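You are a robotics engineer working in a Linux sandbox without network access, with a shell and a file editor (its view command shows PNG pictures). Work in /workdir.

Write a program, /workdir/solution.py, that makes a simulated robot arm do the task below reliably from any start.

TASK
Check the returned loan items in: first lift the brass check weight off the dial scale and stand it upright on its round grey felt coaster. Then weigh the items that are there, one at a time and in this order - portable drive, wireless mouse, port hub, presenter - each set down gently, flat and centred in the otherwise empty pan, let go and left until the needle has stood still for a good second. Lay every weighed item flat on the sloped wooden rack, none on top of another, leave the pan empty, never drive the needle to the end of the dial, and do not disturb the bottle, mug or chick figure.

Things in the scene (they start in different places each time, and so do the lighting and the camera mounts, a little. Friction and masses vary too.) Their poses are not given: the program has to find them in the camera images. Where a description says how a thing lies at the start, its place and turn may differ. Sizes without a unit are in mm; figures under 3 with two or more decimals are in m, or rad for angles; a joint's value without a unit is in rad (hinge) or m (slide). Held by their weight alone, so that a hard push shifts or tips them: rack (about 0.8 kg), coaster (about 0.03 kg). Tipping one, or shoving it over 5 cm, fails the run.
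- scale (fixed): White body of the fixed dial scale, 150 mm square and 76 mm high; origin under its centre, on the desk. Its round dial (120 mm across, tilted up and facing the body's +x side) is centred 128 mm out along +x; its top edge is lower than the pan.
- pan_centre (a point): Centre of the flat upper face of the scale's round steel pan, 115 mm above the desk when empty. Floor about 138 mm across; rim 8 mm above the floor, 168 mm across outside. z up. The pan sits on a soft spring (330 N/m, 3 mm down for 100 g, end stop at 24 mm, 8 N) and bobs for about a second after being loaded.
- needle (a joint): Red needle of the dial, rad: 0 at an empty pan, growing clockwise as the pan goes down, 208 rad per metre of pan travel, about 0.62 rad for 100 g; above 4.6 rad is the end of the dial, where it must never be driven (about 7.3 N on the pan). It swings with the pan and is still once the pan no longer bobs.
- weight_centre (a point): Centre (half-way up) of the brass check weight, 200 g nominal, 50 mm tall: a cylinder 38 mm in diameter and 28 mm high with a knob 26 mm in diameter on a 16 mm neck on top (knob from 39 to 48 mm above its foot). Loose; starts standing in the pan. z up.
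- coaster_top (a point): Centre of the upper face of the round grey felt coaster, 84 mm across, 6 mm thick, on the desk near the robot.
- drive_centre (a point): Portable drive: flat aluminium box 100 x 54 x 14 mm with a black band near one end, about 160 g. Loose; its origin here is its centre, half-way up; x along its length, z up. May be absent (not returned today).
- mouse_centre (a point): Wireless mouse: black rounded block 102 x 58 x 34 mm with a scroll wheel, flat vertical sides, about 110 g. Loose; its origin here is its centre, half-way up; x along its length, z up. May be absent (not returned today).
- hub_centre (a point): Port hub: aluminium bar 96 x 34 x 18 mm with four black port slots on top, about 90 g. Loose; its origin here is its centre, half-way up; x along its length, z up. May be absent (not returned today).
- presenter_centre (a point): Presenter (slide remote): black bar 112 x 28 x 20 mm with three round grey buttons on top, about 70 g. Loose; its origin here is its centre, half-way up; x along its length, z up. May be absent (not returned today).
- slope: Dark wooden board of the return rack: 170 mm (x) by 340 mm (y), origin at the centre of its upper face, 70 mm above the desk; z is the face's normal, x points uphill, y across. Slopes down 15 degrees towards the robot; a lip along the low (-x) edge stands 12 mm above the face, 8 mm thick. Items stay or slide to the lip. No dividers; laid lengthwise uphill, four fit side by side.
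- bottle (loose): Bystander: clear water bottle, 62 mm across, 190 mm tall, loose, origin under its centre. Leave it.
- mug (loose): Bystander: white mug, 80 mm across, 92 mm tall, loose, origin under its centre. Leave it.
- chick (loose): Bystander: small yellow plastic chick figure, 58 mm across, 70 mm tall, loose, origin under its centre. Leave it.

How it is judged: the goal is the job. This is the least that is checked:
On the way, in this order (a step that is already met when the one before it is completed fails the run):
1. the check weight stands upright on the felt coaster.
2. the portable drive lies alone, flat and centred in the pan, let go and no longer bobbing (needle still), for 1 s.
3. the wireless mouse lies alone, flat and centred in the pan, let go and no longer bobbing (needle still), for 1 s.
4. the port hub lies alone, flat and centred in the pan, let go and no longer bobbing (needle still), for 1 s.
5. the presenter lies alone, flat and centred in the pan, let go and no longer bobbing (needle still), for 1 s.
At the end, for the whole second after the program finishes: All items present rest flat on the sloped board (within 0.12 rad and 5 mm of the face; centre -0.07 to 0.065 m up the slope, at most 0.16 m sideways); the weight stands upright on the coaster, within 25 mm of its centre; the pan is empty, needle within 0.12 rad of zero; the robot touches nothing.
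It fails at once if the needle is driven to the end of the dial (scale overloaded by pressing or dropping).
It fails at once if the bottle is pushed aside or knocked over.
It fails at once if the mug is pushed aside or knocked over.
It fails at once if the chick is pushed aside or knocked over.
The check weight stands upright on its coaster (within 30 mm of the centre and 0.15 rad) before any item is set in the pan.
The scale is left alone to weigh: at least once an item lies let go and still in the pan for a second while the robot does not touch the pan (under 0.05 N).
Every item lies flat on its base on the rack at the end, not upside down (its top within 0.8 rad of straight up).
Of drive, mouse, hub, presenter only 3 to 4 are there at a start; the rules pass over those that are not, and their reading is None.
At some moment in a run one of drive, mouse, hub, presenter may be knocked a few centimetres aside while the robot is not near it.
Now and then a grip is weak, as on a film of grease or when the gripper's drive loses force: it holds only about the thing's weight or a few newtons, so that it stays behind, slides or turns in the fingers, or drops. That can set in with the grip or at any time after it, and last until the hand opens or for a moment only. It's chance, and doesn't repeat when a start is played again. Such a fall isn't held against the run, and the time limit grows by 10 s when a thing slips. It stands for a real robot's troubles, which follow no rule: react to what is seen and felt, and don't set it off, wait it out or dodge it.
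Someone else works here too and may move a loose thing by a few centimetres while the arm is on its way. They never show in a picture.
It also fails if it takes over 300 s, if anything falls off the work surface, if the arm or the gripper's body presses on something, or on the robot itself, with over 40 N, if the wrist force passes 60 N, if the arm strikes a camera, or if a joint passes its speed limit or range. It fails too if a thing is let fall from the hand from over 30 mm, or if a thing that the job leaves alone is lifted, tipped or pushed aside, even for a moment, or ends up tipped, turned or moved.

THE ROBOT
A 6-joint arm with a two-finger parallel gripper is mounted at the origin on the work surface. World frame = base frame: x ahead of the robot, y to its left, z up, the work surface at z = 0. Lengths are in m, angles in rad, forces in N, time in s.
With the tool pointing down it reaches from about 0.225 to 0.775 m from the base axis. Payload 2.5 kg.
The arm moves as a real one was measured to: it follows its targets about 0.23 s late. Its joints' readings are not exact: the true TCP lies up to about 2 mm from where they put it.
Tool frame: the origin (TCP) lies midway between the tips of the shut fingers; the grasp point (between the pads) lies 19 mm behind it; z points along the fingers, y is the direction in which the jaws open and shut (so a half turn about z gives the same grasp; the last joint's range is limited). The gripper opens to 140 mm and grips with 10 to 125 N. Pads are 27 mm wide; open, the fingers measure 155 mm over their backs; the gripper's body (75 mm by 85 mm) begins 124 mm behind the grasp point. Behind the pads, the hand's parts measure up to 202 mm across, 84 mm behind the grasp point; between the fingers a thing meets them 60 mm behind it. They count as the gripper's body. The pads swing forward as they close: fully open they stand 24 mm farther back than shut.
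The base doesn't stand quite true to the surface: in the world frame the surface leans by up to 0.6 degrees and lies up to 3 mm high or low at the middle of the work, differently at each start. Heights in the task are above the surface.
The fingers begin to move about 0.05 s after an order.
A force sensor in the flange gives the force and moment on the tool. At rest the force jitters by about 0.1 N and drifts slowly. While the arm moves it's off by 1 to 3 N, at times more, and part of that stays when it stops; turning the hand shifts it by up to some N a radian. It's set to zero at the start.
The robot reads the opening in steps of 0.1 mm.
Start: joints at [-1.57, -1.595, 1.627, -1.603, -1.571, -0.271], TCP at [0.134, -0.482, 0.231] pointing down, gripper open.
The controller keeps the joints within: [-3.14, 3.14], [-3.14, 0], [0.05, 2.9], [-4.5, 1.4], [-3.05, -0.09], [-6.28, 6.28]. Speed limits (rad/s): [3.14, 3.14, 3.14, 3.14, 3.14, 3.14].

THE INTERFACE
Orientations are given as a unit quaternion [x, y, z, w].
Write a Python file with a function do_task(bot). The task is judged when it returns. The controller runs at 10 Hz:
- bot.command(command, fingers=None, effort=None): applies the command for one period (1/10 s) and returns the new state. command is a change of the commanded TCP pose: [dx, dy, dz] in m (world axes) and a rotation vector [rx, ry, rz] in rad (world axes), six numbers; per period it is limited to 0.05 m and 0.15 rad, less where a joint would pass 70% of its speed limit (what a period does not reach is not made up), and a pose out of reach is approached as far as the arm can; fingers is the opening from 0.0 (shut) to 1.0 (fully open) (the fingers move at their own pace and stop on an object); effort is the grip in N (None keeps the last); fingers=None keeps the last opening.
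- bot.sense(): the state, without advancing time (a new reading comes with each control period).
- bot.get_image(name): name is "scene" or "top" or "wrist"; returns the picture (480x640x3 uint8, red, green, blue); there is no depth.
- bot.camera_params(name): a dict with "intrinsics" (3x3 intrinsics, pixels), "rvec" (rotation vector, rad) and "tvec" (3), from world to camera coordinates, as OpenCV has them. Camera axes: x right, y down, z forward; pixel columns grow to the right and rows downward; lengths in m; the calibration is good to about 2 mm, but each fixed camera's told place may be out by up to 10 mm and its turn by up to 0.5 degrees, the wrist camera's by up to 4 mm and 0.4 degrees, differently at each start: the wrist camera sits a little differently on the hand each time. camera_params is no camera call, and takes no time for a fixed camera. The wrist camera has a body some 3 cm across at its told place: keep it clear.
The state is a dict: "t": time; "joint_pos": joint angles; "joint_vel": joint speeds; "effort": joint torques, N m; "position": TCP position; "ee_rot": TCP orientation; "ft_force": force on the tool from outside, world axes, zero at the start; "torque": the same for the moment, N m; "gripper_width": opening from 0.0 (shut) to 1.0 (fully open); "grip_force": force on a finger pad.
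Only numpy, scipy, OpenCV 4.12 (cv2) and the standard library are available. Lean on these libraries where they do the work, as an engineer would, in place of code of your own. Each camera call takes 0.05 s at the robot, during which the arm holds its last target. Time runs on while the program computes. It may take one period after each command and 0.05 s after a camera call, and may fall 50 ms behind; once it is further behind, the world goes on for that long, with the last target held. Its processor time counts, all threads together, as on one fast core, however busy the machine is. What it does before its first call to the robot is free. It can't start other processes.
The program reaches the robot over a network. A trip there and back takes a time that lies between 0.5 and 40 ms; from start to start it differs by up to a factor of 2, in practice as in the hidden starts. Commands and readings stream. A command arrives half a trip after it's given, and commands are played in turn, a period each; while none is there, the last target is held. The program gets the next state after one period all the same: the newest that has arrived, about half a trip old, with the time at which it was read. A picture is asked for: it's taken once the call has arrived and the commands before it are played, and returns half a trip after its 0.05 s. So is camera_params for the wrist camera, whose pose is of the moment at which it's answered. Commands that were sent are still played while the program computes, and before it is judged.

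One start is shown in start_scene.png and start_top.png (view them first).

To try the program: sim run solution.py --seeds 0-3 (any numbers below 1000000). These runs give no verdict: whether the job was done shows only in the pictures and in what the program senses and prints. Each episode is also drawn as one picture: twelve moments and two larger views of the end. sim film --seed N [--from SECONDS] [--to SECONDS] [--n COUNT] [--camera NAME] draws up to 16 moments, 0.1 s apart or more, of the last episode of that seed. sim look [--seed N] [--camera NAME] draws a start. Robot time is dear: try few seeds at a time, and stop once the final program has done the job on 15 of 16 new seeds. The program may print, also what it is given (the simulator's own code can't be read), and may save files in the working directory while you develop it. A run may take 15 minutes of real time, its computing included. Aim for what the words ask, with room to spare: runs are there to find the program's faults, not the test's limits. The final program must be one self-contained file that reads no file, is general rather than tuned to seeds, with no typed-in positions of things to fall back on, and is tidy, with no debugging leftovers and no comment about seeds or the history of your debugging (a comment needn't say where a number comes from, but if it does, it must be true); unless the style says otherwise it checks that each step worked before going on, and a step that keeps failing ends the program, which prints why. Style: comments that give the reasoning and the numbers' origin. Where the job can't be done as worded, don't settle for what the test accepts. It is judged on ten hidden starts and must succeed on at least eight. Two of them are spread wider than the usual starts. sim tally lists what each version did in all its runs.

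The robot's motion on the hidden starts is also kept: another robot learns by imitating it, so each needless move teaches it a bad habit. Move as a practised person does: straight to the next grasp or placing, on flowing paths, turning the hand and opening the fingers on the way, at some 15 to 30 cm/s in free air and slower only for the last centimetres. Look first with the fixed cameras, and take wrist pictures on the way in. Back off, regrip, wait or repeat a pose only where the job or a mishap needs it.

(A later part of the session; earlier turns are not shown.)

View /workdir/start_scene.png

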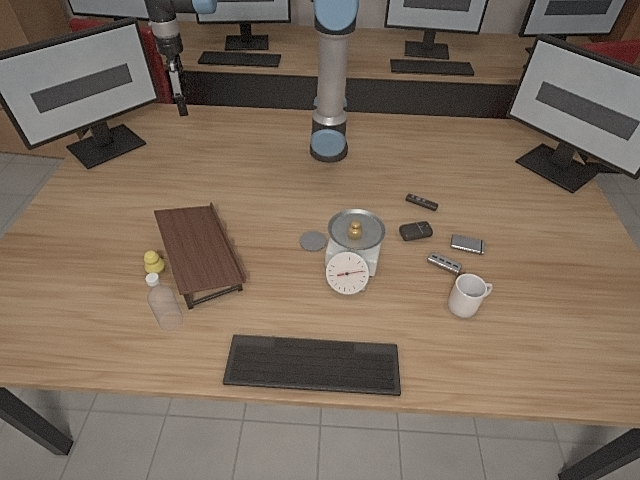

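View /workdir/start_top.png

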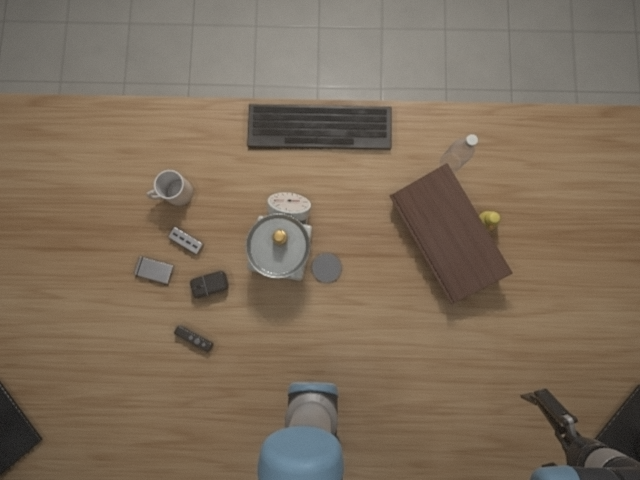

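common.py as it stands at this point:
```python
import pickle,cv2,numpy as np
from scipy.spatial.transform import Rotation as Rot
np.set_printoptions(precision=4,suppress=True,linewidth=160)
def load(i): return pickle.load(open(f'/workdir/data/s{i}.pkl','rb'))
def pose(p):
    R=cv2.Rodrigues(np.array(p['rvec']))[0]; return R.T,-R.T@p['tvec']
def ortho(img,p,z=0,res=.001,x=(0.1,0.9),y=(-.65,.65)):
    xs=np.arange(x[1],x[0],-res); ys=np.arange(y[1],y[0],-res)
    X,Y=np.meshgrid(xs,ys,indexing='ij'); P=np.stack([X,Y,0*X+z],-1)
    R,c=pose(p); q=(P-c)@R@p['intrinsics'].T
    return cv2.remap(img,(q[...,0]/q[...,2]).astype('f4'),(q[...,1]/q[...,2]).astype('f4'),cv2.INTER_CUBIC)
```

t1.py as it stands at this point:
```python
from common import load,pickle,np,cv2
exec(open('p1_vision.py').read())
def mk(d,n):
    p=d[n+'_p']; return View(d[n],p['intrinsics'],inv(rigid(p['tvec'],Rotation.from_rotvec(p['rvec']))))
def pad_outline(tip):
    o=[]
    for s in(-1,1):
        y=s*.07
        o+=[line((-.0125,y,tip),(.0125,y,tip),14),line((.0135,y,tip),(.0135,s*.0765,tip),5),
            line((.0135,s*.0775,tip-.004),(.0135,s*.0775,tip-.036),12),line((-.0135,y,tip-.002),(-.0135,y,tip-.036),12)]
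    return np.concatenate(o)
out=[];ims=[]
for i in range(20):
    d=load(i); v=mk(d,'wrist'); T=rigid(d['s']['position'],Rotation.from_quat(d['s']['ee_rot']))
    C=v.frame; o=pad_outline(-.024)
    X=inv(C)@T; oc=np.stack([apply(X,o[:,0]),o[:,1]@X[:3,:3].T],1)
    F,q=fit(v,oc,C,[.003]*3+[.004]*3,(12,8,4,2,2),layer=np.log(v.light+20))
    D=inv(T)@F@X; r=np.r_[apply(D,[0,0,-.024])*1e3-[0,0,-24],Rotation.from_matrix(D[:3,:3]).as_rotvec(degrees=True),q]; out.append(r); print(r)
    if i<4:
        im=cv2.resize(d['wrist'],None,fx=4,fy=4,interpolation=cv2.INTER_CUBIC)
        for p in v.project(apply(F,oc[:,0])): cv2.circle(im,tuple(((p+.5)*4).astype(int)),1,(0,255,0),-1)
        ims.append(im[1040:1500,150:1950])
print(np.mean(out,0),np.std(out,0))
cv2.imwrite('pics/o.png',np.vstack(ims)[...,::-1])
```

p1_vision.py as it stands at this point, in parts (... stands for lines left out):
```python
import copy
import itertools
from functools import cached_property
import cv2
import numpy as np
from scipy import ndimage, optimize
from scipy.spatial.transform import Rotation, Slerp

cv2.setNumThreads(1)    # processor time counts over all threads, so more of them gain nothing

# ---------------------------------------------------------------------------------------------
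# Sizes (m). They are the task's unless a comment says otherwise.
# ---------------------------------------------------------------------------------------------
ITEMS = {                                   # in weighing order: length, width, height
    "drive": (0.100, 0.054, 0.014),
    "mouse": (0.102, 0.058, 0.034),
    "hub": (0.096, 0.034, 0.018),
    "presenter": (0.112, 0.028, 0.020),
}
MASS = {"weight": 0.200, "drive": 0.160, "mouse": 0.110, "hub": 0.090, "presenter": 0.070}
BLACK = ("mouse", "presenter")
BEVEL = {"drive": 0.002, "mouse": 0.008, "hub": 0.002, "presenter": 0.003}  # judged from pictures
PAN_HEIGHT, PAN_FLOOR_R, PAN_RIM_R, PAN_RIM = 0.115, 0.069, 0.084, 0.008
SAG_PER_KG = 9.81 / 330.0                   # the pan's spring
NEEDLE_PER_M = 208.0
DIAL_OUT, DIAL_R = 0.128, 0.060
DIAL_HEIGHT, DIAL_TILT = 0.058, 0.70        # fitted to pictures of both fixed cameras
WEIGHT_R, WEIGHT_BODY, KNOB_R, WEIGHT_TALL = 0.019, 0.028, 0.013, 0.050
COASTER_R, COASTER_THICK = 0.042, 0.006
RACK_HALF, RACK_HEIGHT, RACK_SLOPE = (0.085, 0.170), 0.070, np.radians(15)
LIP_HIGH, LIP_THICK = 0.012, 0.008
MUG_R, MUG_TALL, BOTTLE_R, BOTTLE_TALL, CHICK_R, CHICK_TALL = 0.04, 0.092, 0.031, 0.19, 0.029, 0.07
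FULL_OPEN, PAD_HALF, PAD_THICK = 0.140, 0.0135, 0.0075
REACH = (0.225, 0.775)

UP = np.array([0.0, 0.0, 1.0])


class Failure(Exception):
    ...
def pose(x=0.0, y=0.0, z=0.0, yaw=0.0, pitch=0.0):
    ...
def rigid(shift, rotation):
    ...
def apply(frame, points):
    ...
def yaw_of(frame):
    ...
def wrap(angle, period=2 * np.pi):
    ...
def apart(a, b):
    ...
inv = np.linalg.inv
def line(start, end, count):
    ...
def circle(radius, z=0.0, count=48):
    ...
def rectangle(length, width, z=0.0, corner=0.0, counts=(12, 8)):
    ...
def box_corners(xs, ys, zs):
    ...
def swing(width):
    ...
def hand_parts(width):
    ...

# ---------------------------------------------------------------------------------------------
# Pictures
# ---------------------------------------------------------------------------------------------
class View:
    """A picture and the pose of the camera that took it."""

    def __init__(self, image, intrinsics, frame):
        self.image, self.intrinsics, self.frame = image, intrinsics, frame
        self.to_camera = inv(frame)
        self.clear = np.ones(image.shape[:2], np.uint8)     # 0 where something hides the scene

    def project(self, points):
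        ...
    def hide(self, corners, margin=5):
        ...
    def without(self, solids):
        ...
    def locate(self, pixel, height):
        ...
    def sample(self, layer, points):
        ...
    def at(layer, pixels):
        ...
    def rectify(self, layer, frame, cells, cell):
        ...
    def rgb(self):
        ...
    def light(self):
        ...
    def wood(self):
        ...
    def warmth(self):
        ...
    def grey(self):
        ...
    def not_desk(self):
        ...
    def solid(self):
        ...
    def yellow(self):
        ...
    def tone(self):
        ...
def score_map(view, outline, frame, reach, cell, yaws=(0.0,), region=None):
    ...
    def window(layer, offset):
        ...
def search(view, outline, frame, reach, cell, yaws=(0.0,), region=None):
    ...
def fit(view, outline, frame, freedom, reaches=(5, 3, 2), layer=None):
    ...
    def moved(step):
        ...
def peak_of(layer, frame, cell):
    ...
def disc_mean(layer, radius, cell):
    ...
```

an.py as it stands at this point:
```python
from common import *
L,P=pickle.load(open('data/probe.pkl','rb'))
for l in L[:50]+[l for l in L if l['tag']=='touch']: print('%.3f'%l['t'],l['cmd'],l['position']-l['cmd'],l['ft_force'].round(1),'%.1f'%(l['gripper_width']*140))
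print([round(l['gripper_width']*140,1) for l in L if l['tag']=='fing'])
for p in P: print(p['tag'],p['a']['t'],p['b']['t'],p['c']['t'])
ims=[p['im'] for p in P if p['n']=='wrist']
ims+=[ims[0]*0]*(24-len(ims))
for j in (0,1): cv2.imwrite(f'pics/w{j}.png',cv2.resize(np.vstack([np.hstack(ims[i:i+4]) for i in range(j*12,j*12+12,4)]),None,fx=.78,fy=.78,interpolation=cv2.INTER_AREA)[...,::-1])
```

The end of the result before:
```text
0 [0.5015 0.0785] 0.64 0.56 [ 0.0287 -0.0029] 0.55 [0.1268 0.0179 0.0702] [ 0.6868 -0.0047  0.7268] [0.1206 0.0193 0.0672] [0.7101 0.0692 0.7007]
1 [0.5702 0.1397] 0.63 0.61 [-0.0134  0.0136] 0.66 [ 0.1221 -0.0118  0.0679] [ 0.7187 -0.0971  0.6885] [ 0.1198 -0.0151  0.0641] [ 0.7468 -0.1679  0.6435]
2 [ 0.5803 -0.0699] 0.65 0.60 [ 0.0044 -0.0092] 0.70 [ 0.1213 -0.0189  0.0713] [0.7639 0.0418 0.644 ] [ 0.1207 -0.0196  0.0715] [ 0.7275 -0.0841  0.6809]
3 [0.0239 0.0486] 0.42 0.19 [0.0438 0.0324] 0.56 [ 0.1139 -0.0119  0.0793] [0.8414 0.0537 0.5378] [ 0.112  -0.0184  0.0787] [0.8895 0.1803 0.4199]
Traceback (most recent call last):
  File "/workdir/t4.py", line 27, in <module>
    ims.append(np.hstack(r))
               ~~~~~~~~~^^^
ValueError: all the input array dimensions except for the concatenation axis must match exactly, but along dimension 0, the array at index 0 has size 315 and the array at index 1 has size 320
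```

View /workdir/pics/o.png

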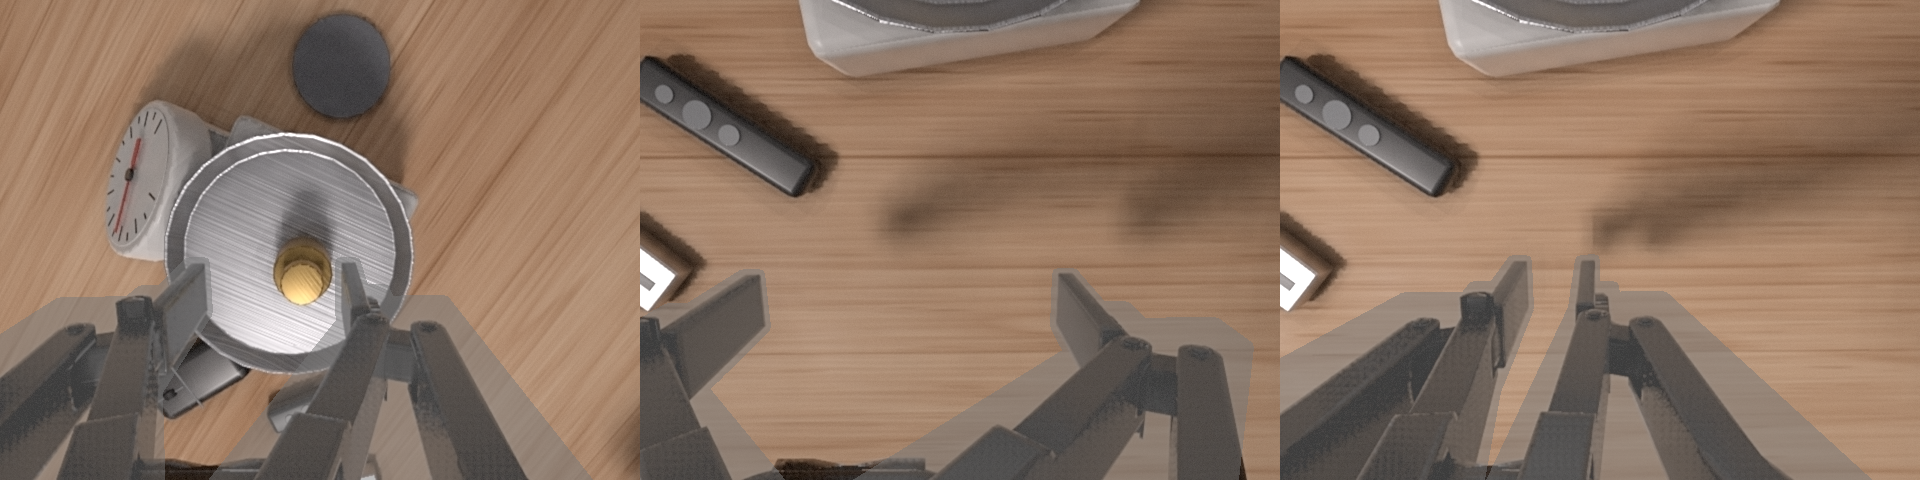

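```bash
cd /workdir; python3 - <<'E'
t=open('p1_vision.py').read()
t=t.replace('''DIAL_OUT, DIAL_R = 0.128, 0.060
DIAL_HEIGHT, DIAL_TILT = 0.058, 0.70        # fitted to pictures of both fixed cameras
''','''DIAL_R = 0.060
DIAL_OUT, DIAL_HEIGHT, DIAL_TILT = 0.122, 0.070, np.pi / 4      # its face, fitted to pictures
''').replace('''LIP_HIGH, LIP_THICK = 0.012, 0.008
''','''LIP_HIGH, LIP_THICK = 0.012, 0.008
BOARD_THICK = 0.010                         # judged from pictures
''')
t=t.replace('''# ---------------------------------------------------------------------------------------------
# Pictures''','''def arm_parts(state):
    """Corners of generous convex pieces round the arm and hand, for masking fixed pictures."""
    base, shoulder, elbow = state["joint_pos"][:3]
    tool = rigid(state["position"], Rotation.from_quat(state["ee_rot"]))
    # The published link lengths of a UR5e, which this arm looks like.
    hip = np.array([0, 0, 0.1625])
    knee = hip + 0.425 * np.array([np.cos(shoulder), 0, -np.sin(shoulder)])
    wrist = knee + 0.392 * np.array([np.cos(shoulder + elbow), 0, -np.sin(shoulder + elbow)])
    aside = np.array([0, 0.135, 0])
    chain = apply(pose(yaw=base), [0 * hip, hip, hip + aside, knee + aside, knee, wrist,
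                                   wrist + aside])
    chain = np.vstack([chain, apply(tool, [[0, 0, -0.33], [0, 0, -0.20]])])
    ball = 0.072 * np.vstack([np.eye(3), -np.eye(3), box_corners(*[(-0.62, 0.62)] * 3)])
    links = [np.vstack([a + ball, b + ball]) for a, b in zip(chain, chain[1:])]
    return links + [apply(tool, p) for p in hand_parts(state["gripper_width"] * FULL_OPEN)]


# ---------------------------------------------------------------------------------------------
# Pictures''')
open('p1_vision.py','w').write(t)
E
cat > p2_scene.py <<'E'


# ---------------------------------------------------------------------------------------------
# What is known about the scene
# ---------------------------------------------------------------------------------------------
RIM = circle(PAN_RIM_R, PAN_RIM, 64)
COASTER_EDGE = circle(COASTER_R, COASTER_THICK - 0.001)
ALL_YAWS = np.arange(-12, 12) * np.pi / 24


def cylinder(radius, low, high):
    return np.vstack([circle(radius, z, 12)[:, 0] for z in (low, high)])


class Thing:
    """The check weight or an item."""

    def __init__(self, name, frame, on):
        self.name, self.frame = name, frame
        self.on = on                # "desk", "pan", "coaster", "rack", "hand", or None if lost
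        self.size = ITEMS.get(name, (2 * WEIGHT_R, 2 * WEIGHT_R, WEIGHT_TALL))
        self.grams = None

    def corners(self):
        length, width, height = self.size
        if self.name == "weight":
            return np.vstack([cylinder(WEIGHT_R, 0, WEIGHT_BODY), cylinder(KNOB_R, 0, height)])
        return box_corners((-length / 2, length / 2), (-width / 2, width / 2), (0, height))

    def outline(self, counts=(8, 4)):
        length, width, height = self.size
        bevel = BEVEL[self.name]
        return rectangle(length, width, height - bevel, 1.5 * bevel, counts)


class Desk:
    """The surface's height in the world frame: a plane, refined by each height that is seen."""

    def __init__(self):
        # The task's bounds (3 mm, 0.6 degrees) taken as about 1.5 standard deviations.
        self.information = np.diag(1 / np.array([0.0025, 0.007, 0.007]) ** 2)
        self.evidence = np.zeros(3)

    @staticmethod
    def terms(frame):
        return np.array([1.0, frame[0, 3] - np.mean(REACH), frame[1, 3]])

    def learn(self, frame, height, error):
        self.information += np.outer(self.terms(frame), self.terms(frame)) / error ** 2
        self.evidence += self.terms(frame) * height / error ** 2

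    def height(self, frame):
        return self.terms(frame) @ np.linalg.solve(self.information, self.evidence)

    def under(self, frame):
        return pose(*frame[:2, 3], self.height(frame), yaw_of(frame))


class Scene:
    """Poses of everything on the desk, and the ways of finding them in pictures."""

    CELL = 0.004                                    # of the maps that cover the whole work area
    AREA, AREA_CELLS = pose(0.45), 185

    def __init__(self, top, front):
        self.desk = Desk()
        self.things, self.bystanders = {}, {}
        self.rack = self.coaster = None
        self.find_scale(top, front)
        front = View(front.image, front.intrinsics, self.shift["scene"] @ front.frame, front.clear)
        self.find_rack(top)
        self.find_coaster(top)
        self.find_mug(top, front)
        self.find_items(top, front)
        self.find_bottle_and_chick(top, front)

    @property
    def items(self):
        return [self.things[name] for name in ITEMS if name in self.things]

    def area_map(self, view, layer, height):
        """A layer over the work area, blank where hidden or well out of reach."""
        plane, cells = self.AREA @ pose(z=height), self.AREA_CELLS
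        steps = np.arange(-cells, cells + 1) * self.CELL
        x, y = np.meshgrid(steps + plane[0, 3], steps)
        near = (np.hypot(x, y) < REACH[1] + 0.25) & (x > 0.05)
        return view.rectify(layer * view.clear, plane, cells, self.CELL) * near, plane

    def solids(self, but=None, scale=True):
        """Convex corner sets of what stands on the desk, to mask it while seeking `but`."""
        out = [apply(t.frame, t.corners()) for t in self.things.values() if t is not but and t.on]
        if scale:
            body = box_corners((-0.075, 0.075), (-0.075, 0.075), (0, 0.076))
            out += [apply(self.scale, body), apply(self.pan, cylinder(PAN_RIM_R, -0.01, PAN_RIM)),
                    apply(self.scale @ self.DIAL, cylinder(DIAL_R, -0.04, 0))]
        for frame, radius, tall in self.bystanders.values():
            out.append(apply(frame, cylinder(radius, 0, tall)))
        return out

    # ---- the first survey, with the fixed cameras -------------------------------------------

    DIAL = pose(DIAL_OUT, 0, DIAL_HEIGHT, 0, -DIAL_TILT)

    def find_scale(self, top, front):
        """The pan is the large light grey disc with brass in it; the dial gives the heading."""
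        pale, plane = self.area_map(top, top.grey * np.minimum(top.light / top.wood[0], 0.7), 0.11)
        brass, _ = self.area_map(top, top.yellow, 0.11)
        likely = disc_mean(pale, 0.075, self.CELL) + 0.3 * (disc_mean(brass, 0.05, self.CELL) > 0.03)
        guess, _ = peak_of(likely, plane, self.CELL)
        seen = []
        for view, reach in ((top, 0.07), (front, 0.046)):
            guess, score = search(view, RIM, guess, reach, 0.002, region=view.grey)
            if score < 0.35:
                raise Failure("the scale's pan is not to be seen")
            seen.append(fit(view, RIM, guess, (0.005, 0.005, 0, 0, 0, 0), (3, 2))[0])
        # Each fixed camera is out by up to 2 cm on the desk: the pan ties them together.
        self.shift = {"top": np.eye(4), "scene": seen[0] @ inv(seen[1])}
        self.pan = pose(*seen[0][:2, 3], PAN_HEIGHT)

        foot, edge = pose(*seen[1][:2, 3]), circle(DIAL_R)
        tries = [search(front, edge, foot @ pose(yaw=yaw) @ self.DIAL, 0.012, 0.002,
                        region=front.grey) for yaw in np.arange(-1.0, 1.01, 0.1)]
        centre = max(tries, key=lambda found: found[1])[0]
        centre, _ = fit(front, edge, centre, (0.005, 0.005, 0, 0, 0, 0), (3, 2))
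        heading = np.arctan2(*(centre[:2, 3] - foot[:2, 3])[::-1])
        self.scale = pose(*self.pan[:2, 3], 0, heading)
        # The dial is only ever read in this camera, so it is kept as a map onto its pixels.
        face = pose(*centre[:3, 3], heading, -DIAL_TILT)
        self.dial_to_pixels = front.intrinsics @ (front.to_camera @ face)[:3, [0, 1, 3]]
        self.needle_zero = 0.0

        weight = self.things["weight"] = Thing("weight", self.pan.copy(), "pan")
        if not self.see_weight(top, 0.07):
            raise Failure("the check weight is not to be seen in the pan")
        weight.frame[2, 3] = PAN_HEIGHT - SAG_PER_KG * MASS["weight"]

    def find_rack(self, top):
        view = top.without(self.solids())
        red, plane = self.area_map(view, view.not_desk * (1 - view.grey), RACK_HEIGHT)
        guess, _ = peak_of(disc_mean(red, 0.08, self.CELL), plane, self.CELL)
        plan = rectangle(2 * RACK_HALF[0], 2 * RACK_HALF[1], counts=(8, 12))
        guess, _ = search(view, plan, guess, 0.12, 0.005, np.arange(48) * np.pi / 48, view.not_desk)
        # The board slopes down towards the robot, so uphill points away from the base.
        yaw = yaw_of(guess) + np.pi * (guess[:2, 0] @ guess[:2, 3] < 0)
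        self.rack = pose(*guess[:3, 3], yaw, RACK_SLOPE)
        if not self.see_rack(view):
            raise Failure("the rack is not to be seen")

    def rack_solid(self):
        (a, b), level = RACK_HALF, pose(*self.rack[:2, 3], 0, yaw_of(self.rack))
        return np.vstack([apply(self.rack, box_corners((-a, a), (-b, b), (0,))),
                          apply(level, box_corners((-a, a), (-b, b), (0,)))])

    def find_coaster(self, top):
        view = top.without(self.solids() + [self.rack_solid()])
        tries = [search(view, COASTER_EDGE, guess, 0.024, 0.002, region=view.grey)
                 for guess in self.blobs(view, view.grey, 0.035, 10)]
        self.coaster, score = max(tries, key=lambda found: found[1])
        if score < 0.55:
            raise Failure("the coaster is not to be seen")
        self.coaster, _ = fit(view, COASTER_EDGE, self.coaster, (0.004, 0.004, 0, 0, 0, 0), (3, 2))

    def coaster_solid(self):
        return apply(self.coaster, cylinder(COASTER_R, 0, COASTER_THICK))

    def blobs(self, view, layer, radius, count, height=0.0):
        """Poses of the places that a layer fills best, none within `radius` of another."""
        image, plane = self.area_map(view, layer, height)
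        filled = disc_mean(image, radius, self.CELL) - 0.7 * disc_mean(image, 0.085, self.CELL)
        found = []
        for _ in range(count):
            frame, value = peak_of(filled, plane, self.CELL)
            if found and value < 0.08:
                break
            found.append(frame)
            row, col = np.unravel_index(filled.argmax(), filled.shape)
            cv2.circle(filled, (int(col), int(row)), int(0.045 / self.CELL), -1.0, -1)
        return found

    def find_mug(self, top, front):
        """A ring of the mug's size at the mug's height in both pictures at once."""
        others = self.solids() + [self.rack_solid(), self.coaster_solid()]
        views, rim, best = [v.without(others) for v in (top, front)], circle(MUG_R - 0.001), (0,)
        for guess in self.blobs(views[0], top.grey, 0.035, 8, MUG_TALL):
            frame, first = search(views[0], rim, guess, 0.04, 0.002, region=top.grey)
            _, second = search(views[1], rim, frame, 0.014, 0.002, region=front.grey)
            best = max(best, (first + second, frame), key=lambda found: found[0])
        if best[0] < 0.8:
            raise Failure("the mug is not to be seen")
        self.bystanders["mug"] = (pose(*best[1][:2, 3]), MUG_R, MUG_TALL)
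        # The handle (to 72 mm out and 78 mm up, by the pictures) is taken to be wherever
        # it could be: in each direction in which the top camera does not see bare desk.
        spots = apply(self.bystanders["mug"][0], circle(0.060, 0.068, 24)[:, 0])
        for i, spot in enumerate(spots[top.sample(top.grey, spots) > 0.35]):
            self.bystanders[f"handle {i}"] = (pose(*spot[:2]), 0.012, 0.078)

    def find_items(self, top, front):
        """Score each kind of item at each blob, then share the blobs out among the kinds."""
        frame, radius, tall = self.bystanders["mug"]
        handle = {k: self.bystanders.pop(k) for k in list(self.bystanders) if k != "mug"}
        others = self.solids() + [self.rack_solid(), self.coaster_solid()]
        self.bystanders.update(handle)
        top, front = top.without(others), front.without(others)
        kinds = [Thing(name, None, "desk") for name in ITEMS]
        spots = []
        for guess in self.blobs(top, top.solid, 0.02, 14):
            if not REACH[0] - 0.05 < np.hypot(*guess[:2, 3]) < REACH[1] + 0.05:
                continue
            found = [self.match_item(kind, top, front, guess) for kind in kinds]
            centre, score = max(found, key=lambda f: f[1])
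            spots.append((score, centre, found))
        distinct = []
        for _, centre, found in sorted(spots, key=lambda spot: -spot[0]):
            if all(apart(centre, other) > 0.03 for other, _ in distinct):
                distinct.append((centre, found))
        scores = np.array([[score for _, score in found] for _, found in distinct]).reshape(-1, 4)
        self.dbg = scores
        for spot, k in zip(*optimize.linear_sum_assignment(-np.maximum(scores, 0.5))):
            if scores[spot, k] > 0.5:
                kinds[k].frame = distinct[spot][1][k][0]
                self.things[kinds[k].name] = kinds[k]
        if len(self.items) < 3:
            raise Failure(f"only {len(self.items)} items are to be seen")

    @staticmethod
    def match_item(kind, top, front, guess):
        frame, score = search(top, kind.outline(), guess, 0.04, 0.0025, ALL_YAWS, top.solid)
        frame, _ = fit(top, kind.outline((16, 8)), frame, (0.004, 0.004, 0, 0, 0, 0.1), (3, 2))
        # Drive and mouse are alike in outline, as are hub and presenter, but one of each pair
        # is black. Glare can whiten it in one picture, hardly in both.
        length, width, height = kind.size
        face = rectangle(0.8 * length, 0.6 * width, height)[:, 0]
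        other, seen = search(front, kind.outline(), frame, 0.015, 0.0025, region=front.solid)
        shades = []
        for view, at in [(top, frame)] + [(front, other)] * int(seen > 0.45):
            around = apply(at, rectangle(length + 0.04, width + 0.04)[:, 0])
            shades.append(np.median(view.sample(view.light, apply(at, face)))
                          / np.percentile(view.sample(view.light, around), 60))
        pale = np.clip((min(shades) - 0.66) / 0.1, -1, 1)
        return frame, score + 0.1 * (-pale if kind.name in BLACK else pale)

    def find_bottle_and_chick(self, top, front):
        others = self.solids() + [self.coaster_solid()]
        top, front = top.without(others), front.without(others)
        yellow, plane = self.area_map(top, top.yellow, CHICK_TALL / 2)
        chick, share = peak_of(disc_mean(yellow, 0.02, self.CELL), plane, self.CELL)
        if share > 0.3:     # else it is hidden, and then by something that is kept clear of
            self.bystanders["chick"] = (pose(*chick[:2, 3]), CHICK_R + 0.005, CHICK_TALL)
        # The bottle is clear, but its white cap shows at the same place in both pictures.
        caps = []
        for view in (top, front):
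            white = view.grey * np.clip(view.light / view.wood[0] - 0.5, 0, 0.7)
            image, plane = self.area_map(view, white, BOTTLE_TALL)
            caps.append(disc_mean(image, 0.012, self.CELL) - disc_mean(image, 0.032, self.CELL))
        both = np.maximum(caps[0], 0) * np.maximum(cv2.dilate(caps[1], np.ones((9, 9))), 0)
        cap, self.dbg2 = peak_of(both, plane, self.CELL)
        self.bystanders["bottle"] = (pose(*cap[:2, 3]), BOTTLE_R + 0.005, BOTTLE_TALL)

    # ---- keeping it up to date ---------------------------------------------------------------

    def see_weight(self, view, reach):
        """Find the upright weight near its last place, by the centre of its brass patch."""
        weight, cell = self.things["weight"], 0.0015
        middle = weight.frame @ pose(z=0.024)       # where that centre falls, near enough
        brass = view.rectify(view.yellow * view.clear, middle, int((reach + 0.04) / cell), cell)
        count, _, stats, centres = cv2.connectedComponentsWithStats((brass > 0.5).astype(np.uint8))
        if count < 2:
            return False
        k = 1 + stats[1:, cv2.CC_STAT_AREA].argmax()
        if stats[k, cv2.CC_STAT_AREA] * cell ** 2 < 0.6 * np.pi * WEIGHT_R ** 2:
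            return False
        weight.frame = weight.frame @ pose(*(centres[k] - brass.shape[0] // 2) * cell)
        return True

    def rack_outline(self, view):
        """The board's silhouette: a side that faces the camera shows its lower edge."""
        (a, b), eye = RACK_HALF, apply(inv(self.rack), view.frame[:3, 3])
        low, high, left, right = (-BOARD_THICK * facing for facing in
                                  (eye[0] < -a, eye[0] > a, eye[1] > b, eye[1] < -b))
        low = low or LIP_HIGH
        return np.concatenate([line((-a, -b, right), (a, -b, right), 20),
                               line((a, -b, high), (a, b, high), 30),
                               line((a, b, left), (-a, b, left), 20),
                               line((-a, b, low), (-a, -b, low), 30)])

    def see_rack(self, view):
        outline, level = self.rack_outline(view), pose(*self.rack[:3, 3], yaw_of(self.rack))
        # The rack shifts and turns on the desk, so it is sought and fitted in a level frame.
        tilt = inv(level) @ self.rack
        outline = np.stack([apply(tilt, outline[:, 0]), outline[:, 1] @ tilt[:3, :3].T], axis=1)
        flat = outline[::2].copy()
        flat[:, 0] = apply(inv(level), [view.locate(pixel, level[2, 3])
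                                        for pixel in view.project(apply(level, flat[:, 0]))])
        guess, score = search(view, flat, level, 0.052, 0.004, np.arange(-6, 7) * 0.03, view.not_desk)
        found, share = fit(view, outline, guess, (0.005, 0.005, 0, 0, 0, 0.03), (6, 3, 2))
        self.dbg3 = score, share
        if score < 0.45 or share < 0.5:
            return False
        change, self.rack = found @ inv(level), found @ tilt
        for item in self.items:
            if item.on == "rack":
                item.frame = change @ item.frame
        return True
E
sed -i 's/def __init__(self, image, intrinsics, frame):/def __init__(self, image, intrinsics, frame, clear=None):/; s/        self.clear = np.ones(image.shape\[:2\], np.uint8)     # 0 where something hides the scene/        # 0 where something hides the scene\n        self.clear = np.ones(image.shape[:2], np.uint8) if clear is None else clear/' p1_vision.py
cat > t5.py <<'E'
from common import load,pickle,np,cv2
import time,sys
exec(open('p1_vision.py').read()+open('p2_scene.py').read())
def mk(d,n):
    p=d[n+'_p']; v=View(d[n],p['intrinsics'],inv(rigid(p['tvec'],Rotation.from_rotvec(p['rvec']))))
    for h in arm_parts(d['s']): v.hide(h)
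    return v
def draw(im,v,o,f,c=(0,255,0),k=1):
    for p in v.project(apply(f,o[:,0])): cv2.circle(im,tuple(((p+.5)*k).astype(int)),0,c,-1)
ims=[]; a,b=map(int,sys.argv[1:3])
for i in range(a,b):
    d=load(i); top,sc=mk(d,'top'),mk(d,'scene'); t=time.time()
    im=top.image.copy(); im[top.clear==0]//=2
    try: S=Scene(top,sc)
    except Failure as e: print(i,'FAIL',e); ims.append(im[90:400,70:570]);continue
    print(i,'%.2fs'%(time.time()-t),'cap %.3f'%S.dbg2,np.round(S.dbg3,2),[t.name[0] for t in S.items],' | '.join(' '.join('%.2f'%x for x in r) for r in S.dbg[:5]))
    draw(im,top,RIM,S.pan); draw(im,top,circle(.06),S.scale@S.DIAL); draw(im,top,COASTER_EDGE,S.coaster); draw(im,top,S.rack_outline(top),S.rack)
    draw(im,top,circle(.019,.025),S.things['weight'].frame,(255,0,0))
    for t in S.items:
        draw(im,top,t.outline((16,8)),t.frame); cv2.putText(im,t.name[0],tuple(top.project(t.frame[:3,3]).astype(int)+[10,-10]),0,.5,(0,0,255),2)
    for f,r,h in S.bystanders.values(): draw(im,top,circle(r,h),f,(255,0,0))
    cv2.putText(im,str(i),(80,110),0,.6,(255,255,255),2)
    ims.append(im[90:400,70:570])
ims+=[ims[0]*0]*(-len(ims)%4)
cv2.imwrite('pics/o.png',np.vstack([np.hstack(ims[i:i+4]) for i in range(0,len(ims),4)])[...,::-1])
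E
python3 t5.py 0 20
```

View /workdir/pics/o.png

```text
0 FAIL the check weight is not to be seen in the pan
1 FAIL the check weight is not to be seen in the pan
2 FAIL the check weight is not to be seen in the pan
3 FAIL the check weight is not to be seen in the pan
4 FAIL the check weight is not to be seen in the pan
5 FAIL the check weight is not to be seen in the pan
6 FAIL the check weight is not to be seen in the pan
7 FAIL the check weight is not to be seen in the pan
8 FAIL the check weight is not to be seen in the pan
9 FAIL the check weight is not to be seen in the pan
10 FAIL the check weight is not to be seen in the pan
11 FAIL the check weight is not to be seen in the pan
12 FAIL the check weight is not to be seen in the pan
13 FAIL the check weight is not to be seen in the pan
14 FAIL the check weight is not to be seen in the pan
15 FAIL the check weight is not to be seen in the pan
16 FAIL the check weight is not to be seen in the pan
17 FAIL the check weight is not to be seen in the pan
18 FAIL the check weight is not to be seen in the pan
19 FAIL the check weight is not to be seen in the pan
```

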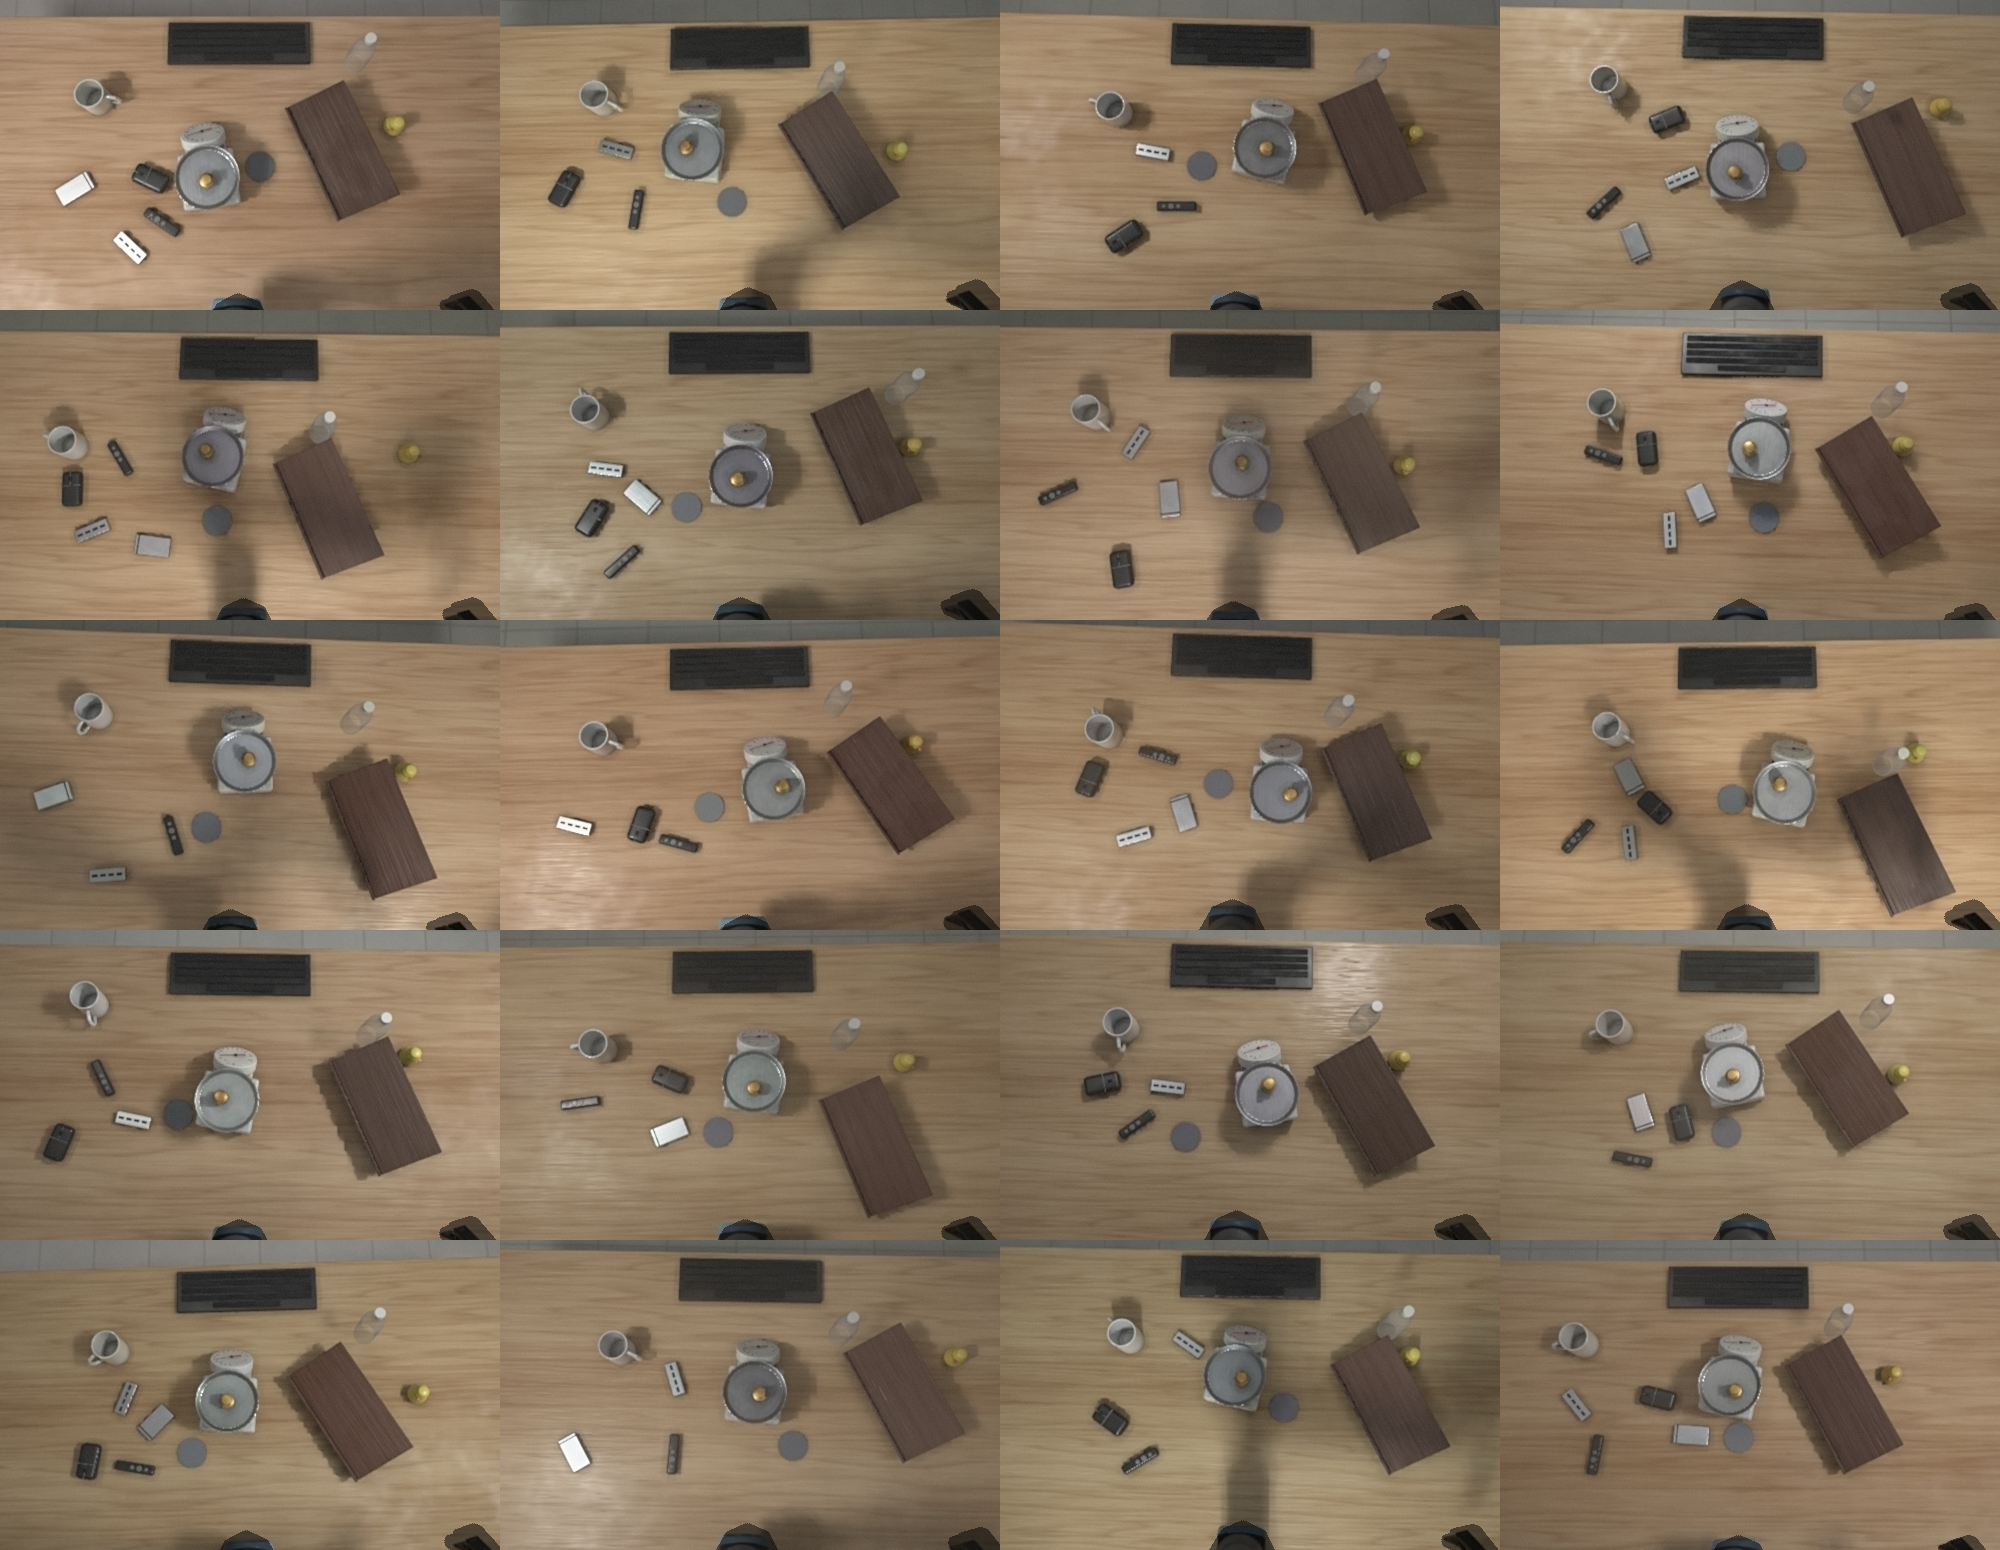

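```bash
cd /workdir; cat > t6.py <<'E'
from common import load,pickle,np,cv2
exec(open('p1_vision.py').read())
L,P=pickle.load(open('data/probe.pkl','rb'))
rows=[]
def lay(im):
    v=View(im,np.eye(3),np.eye(4)); r,g,b=v.rgb
    y=(g-b)/(g+20); print(np.percentile(y,[50,95,99,99.9]))
    return np.hstack([im]+[np.dstack([np.clip(a,0,255)]*3).astype('u1') for a in (y*600,v.not_desk*255)])
rows=[lay(load(i)['top'])[100:380] for i in (1,18,8)]+[lay(p['im'])[:330] for p in P if p['tag'] in('pan_lo','rack')]
cv2.imwrite('pics/o.png',np.vstack(rows)[...,::-1])
E
python3 t6.py
```

View /workdir/pics/o.png

```text
[0.1944 0.2177 0.2269 0.3328]
[0.1897 0.2088 0.2178 0.3042]
[0.1693 0.1942 0.2042 0.3127]
[0.1639 0.1912 0.2156 0.3312]
[0.1574 0.1959 0.2564 0.4131]
```

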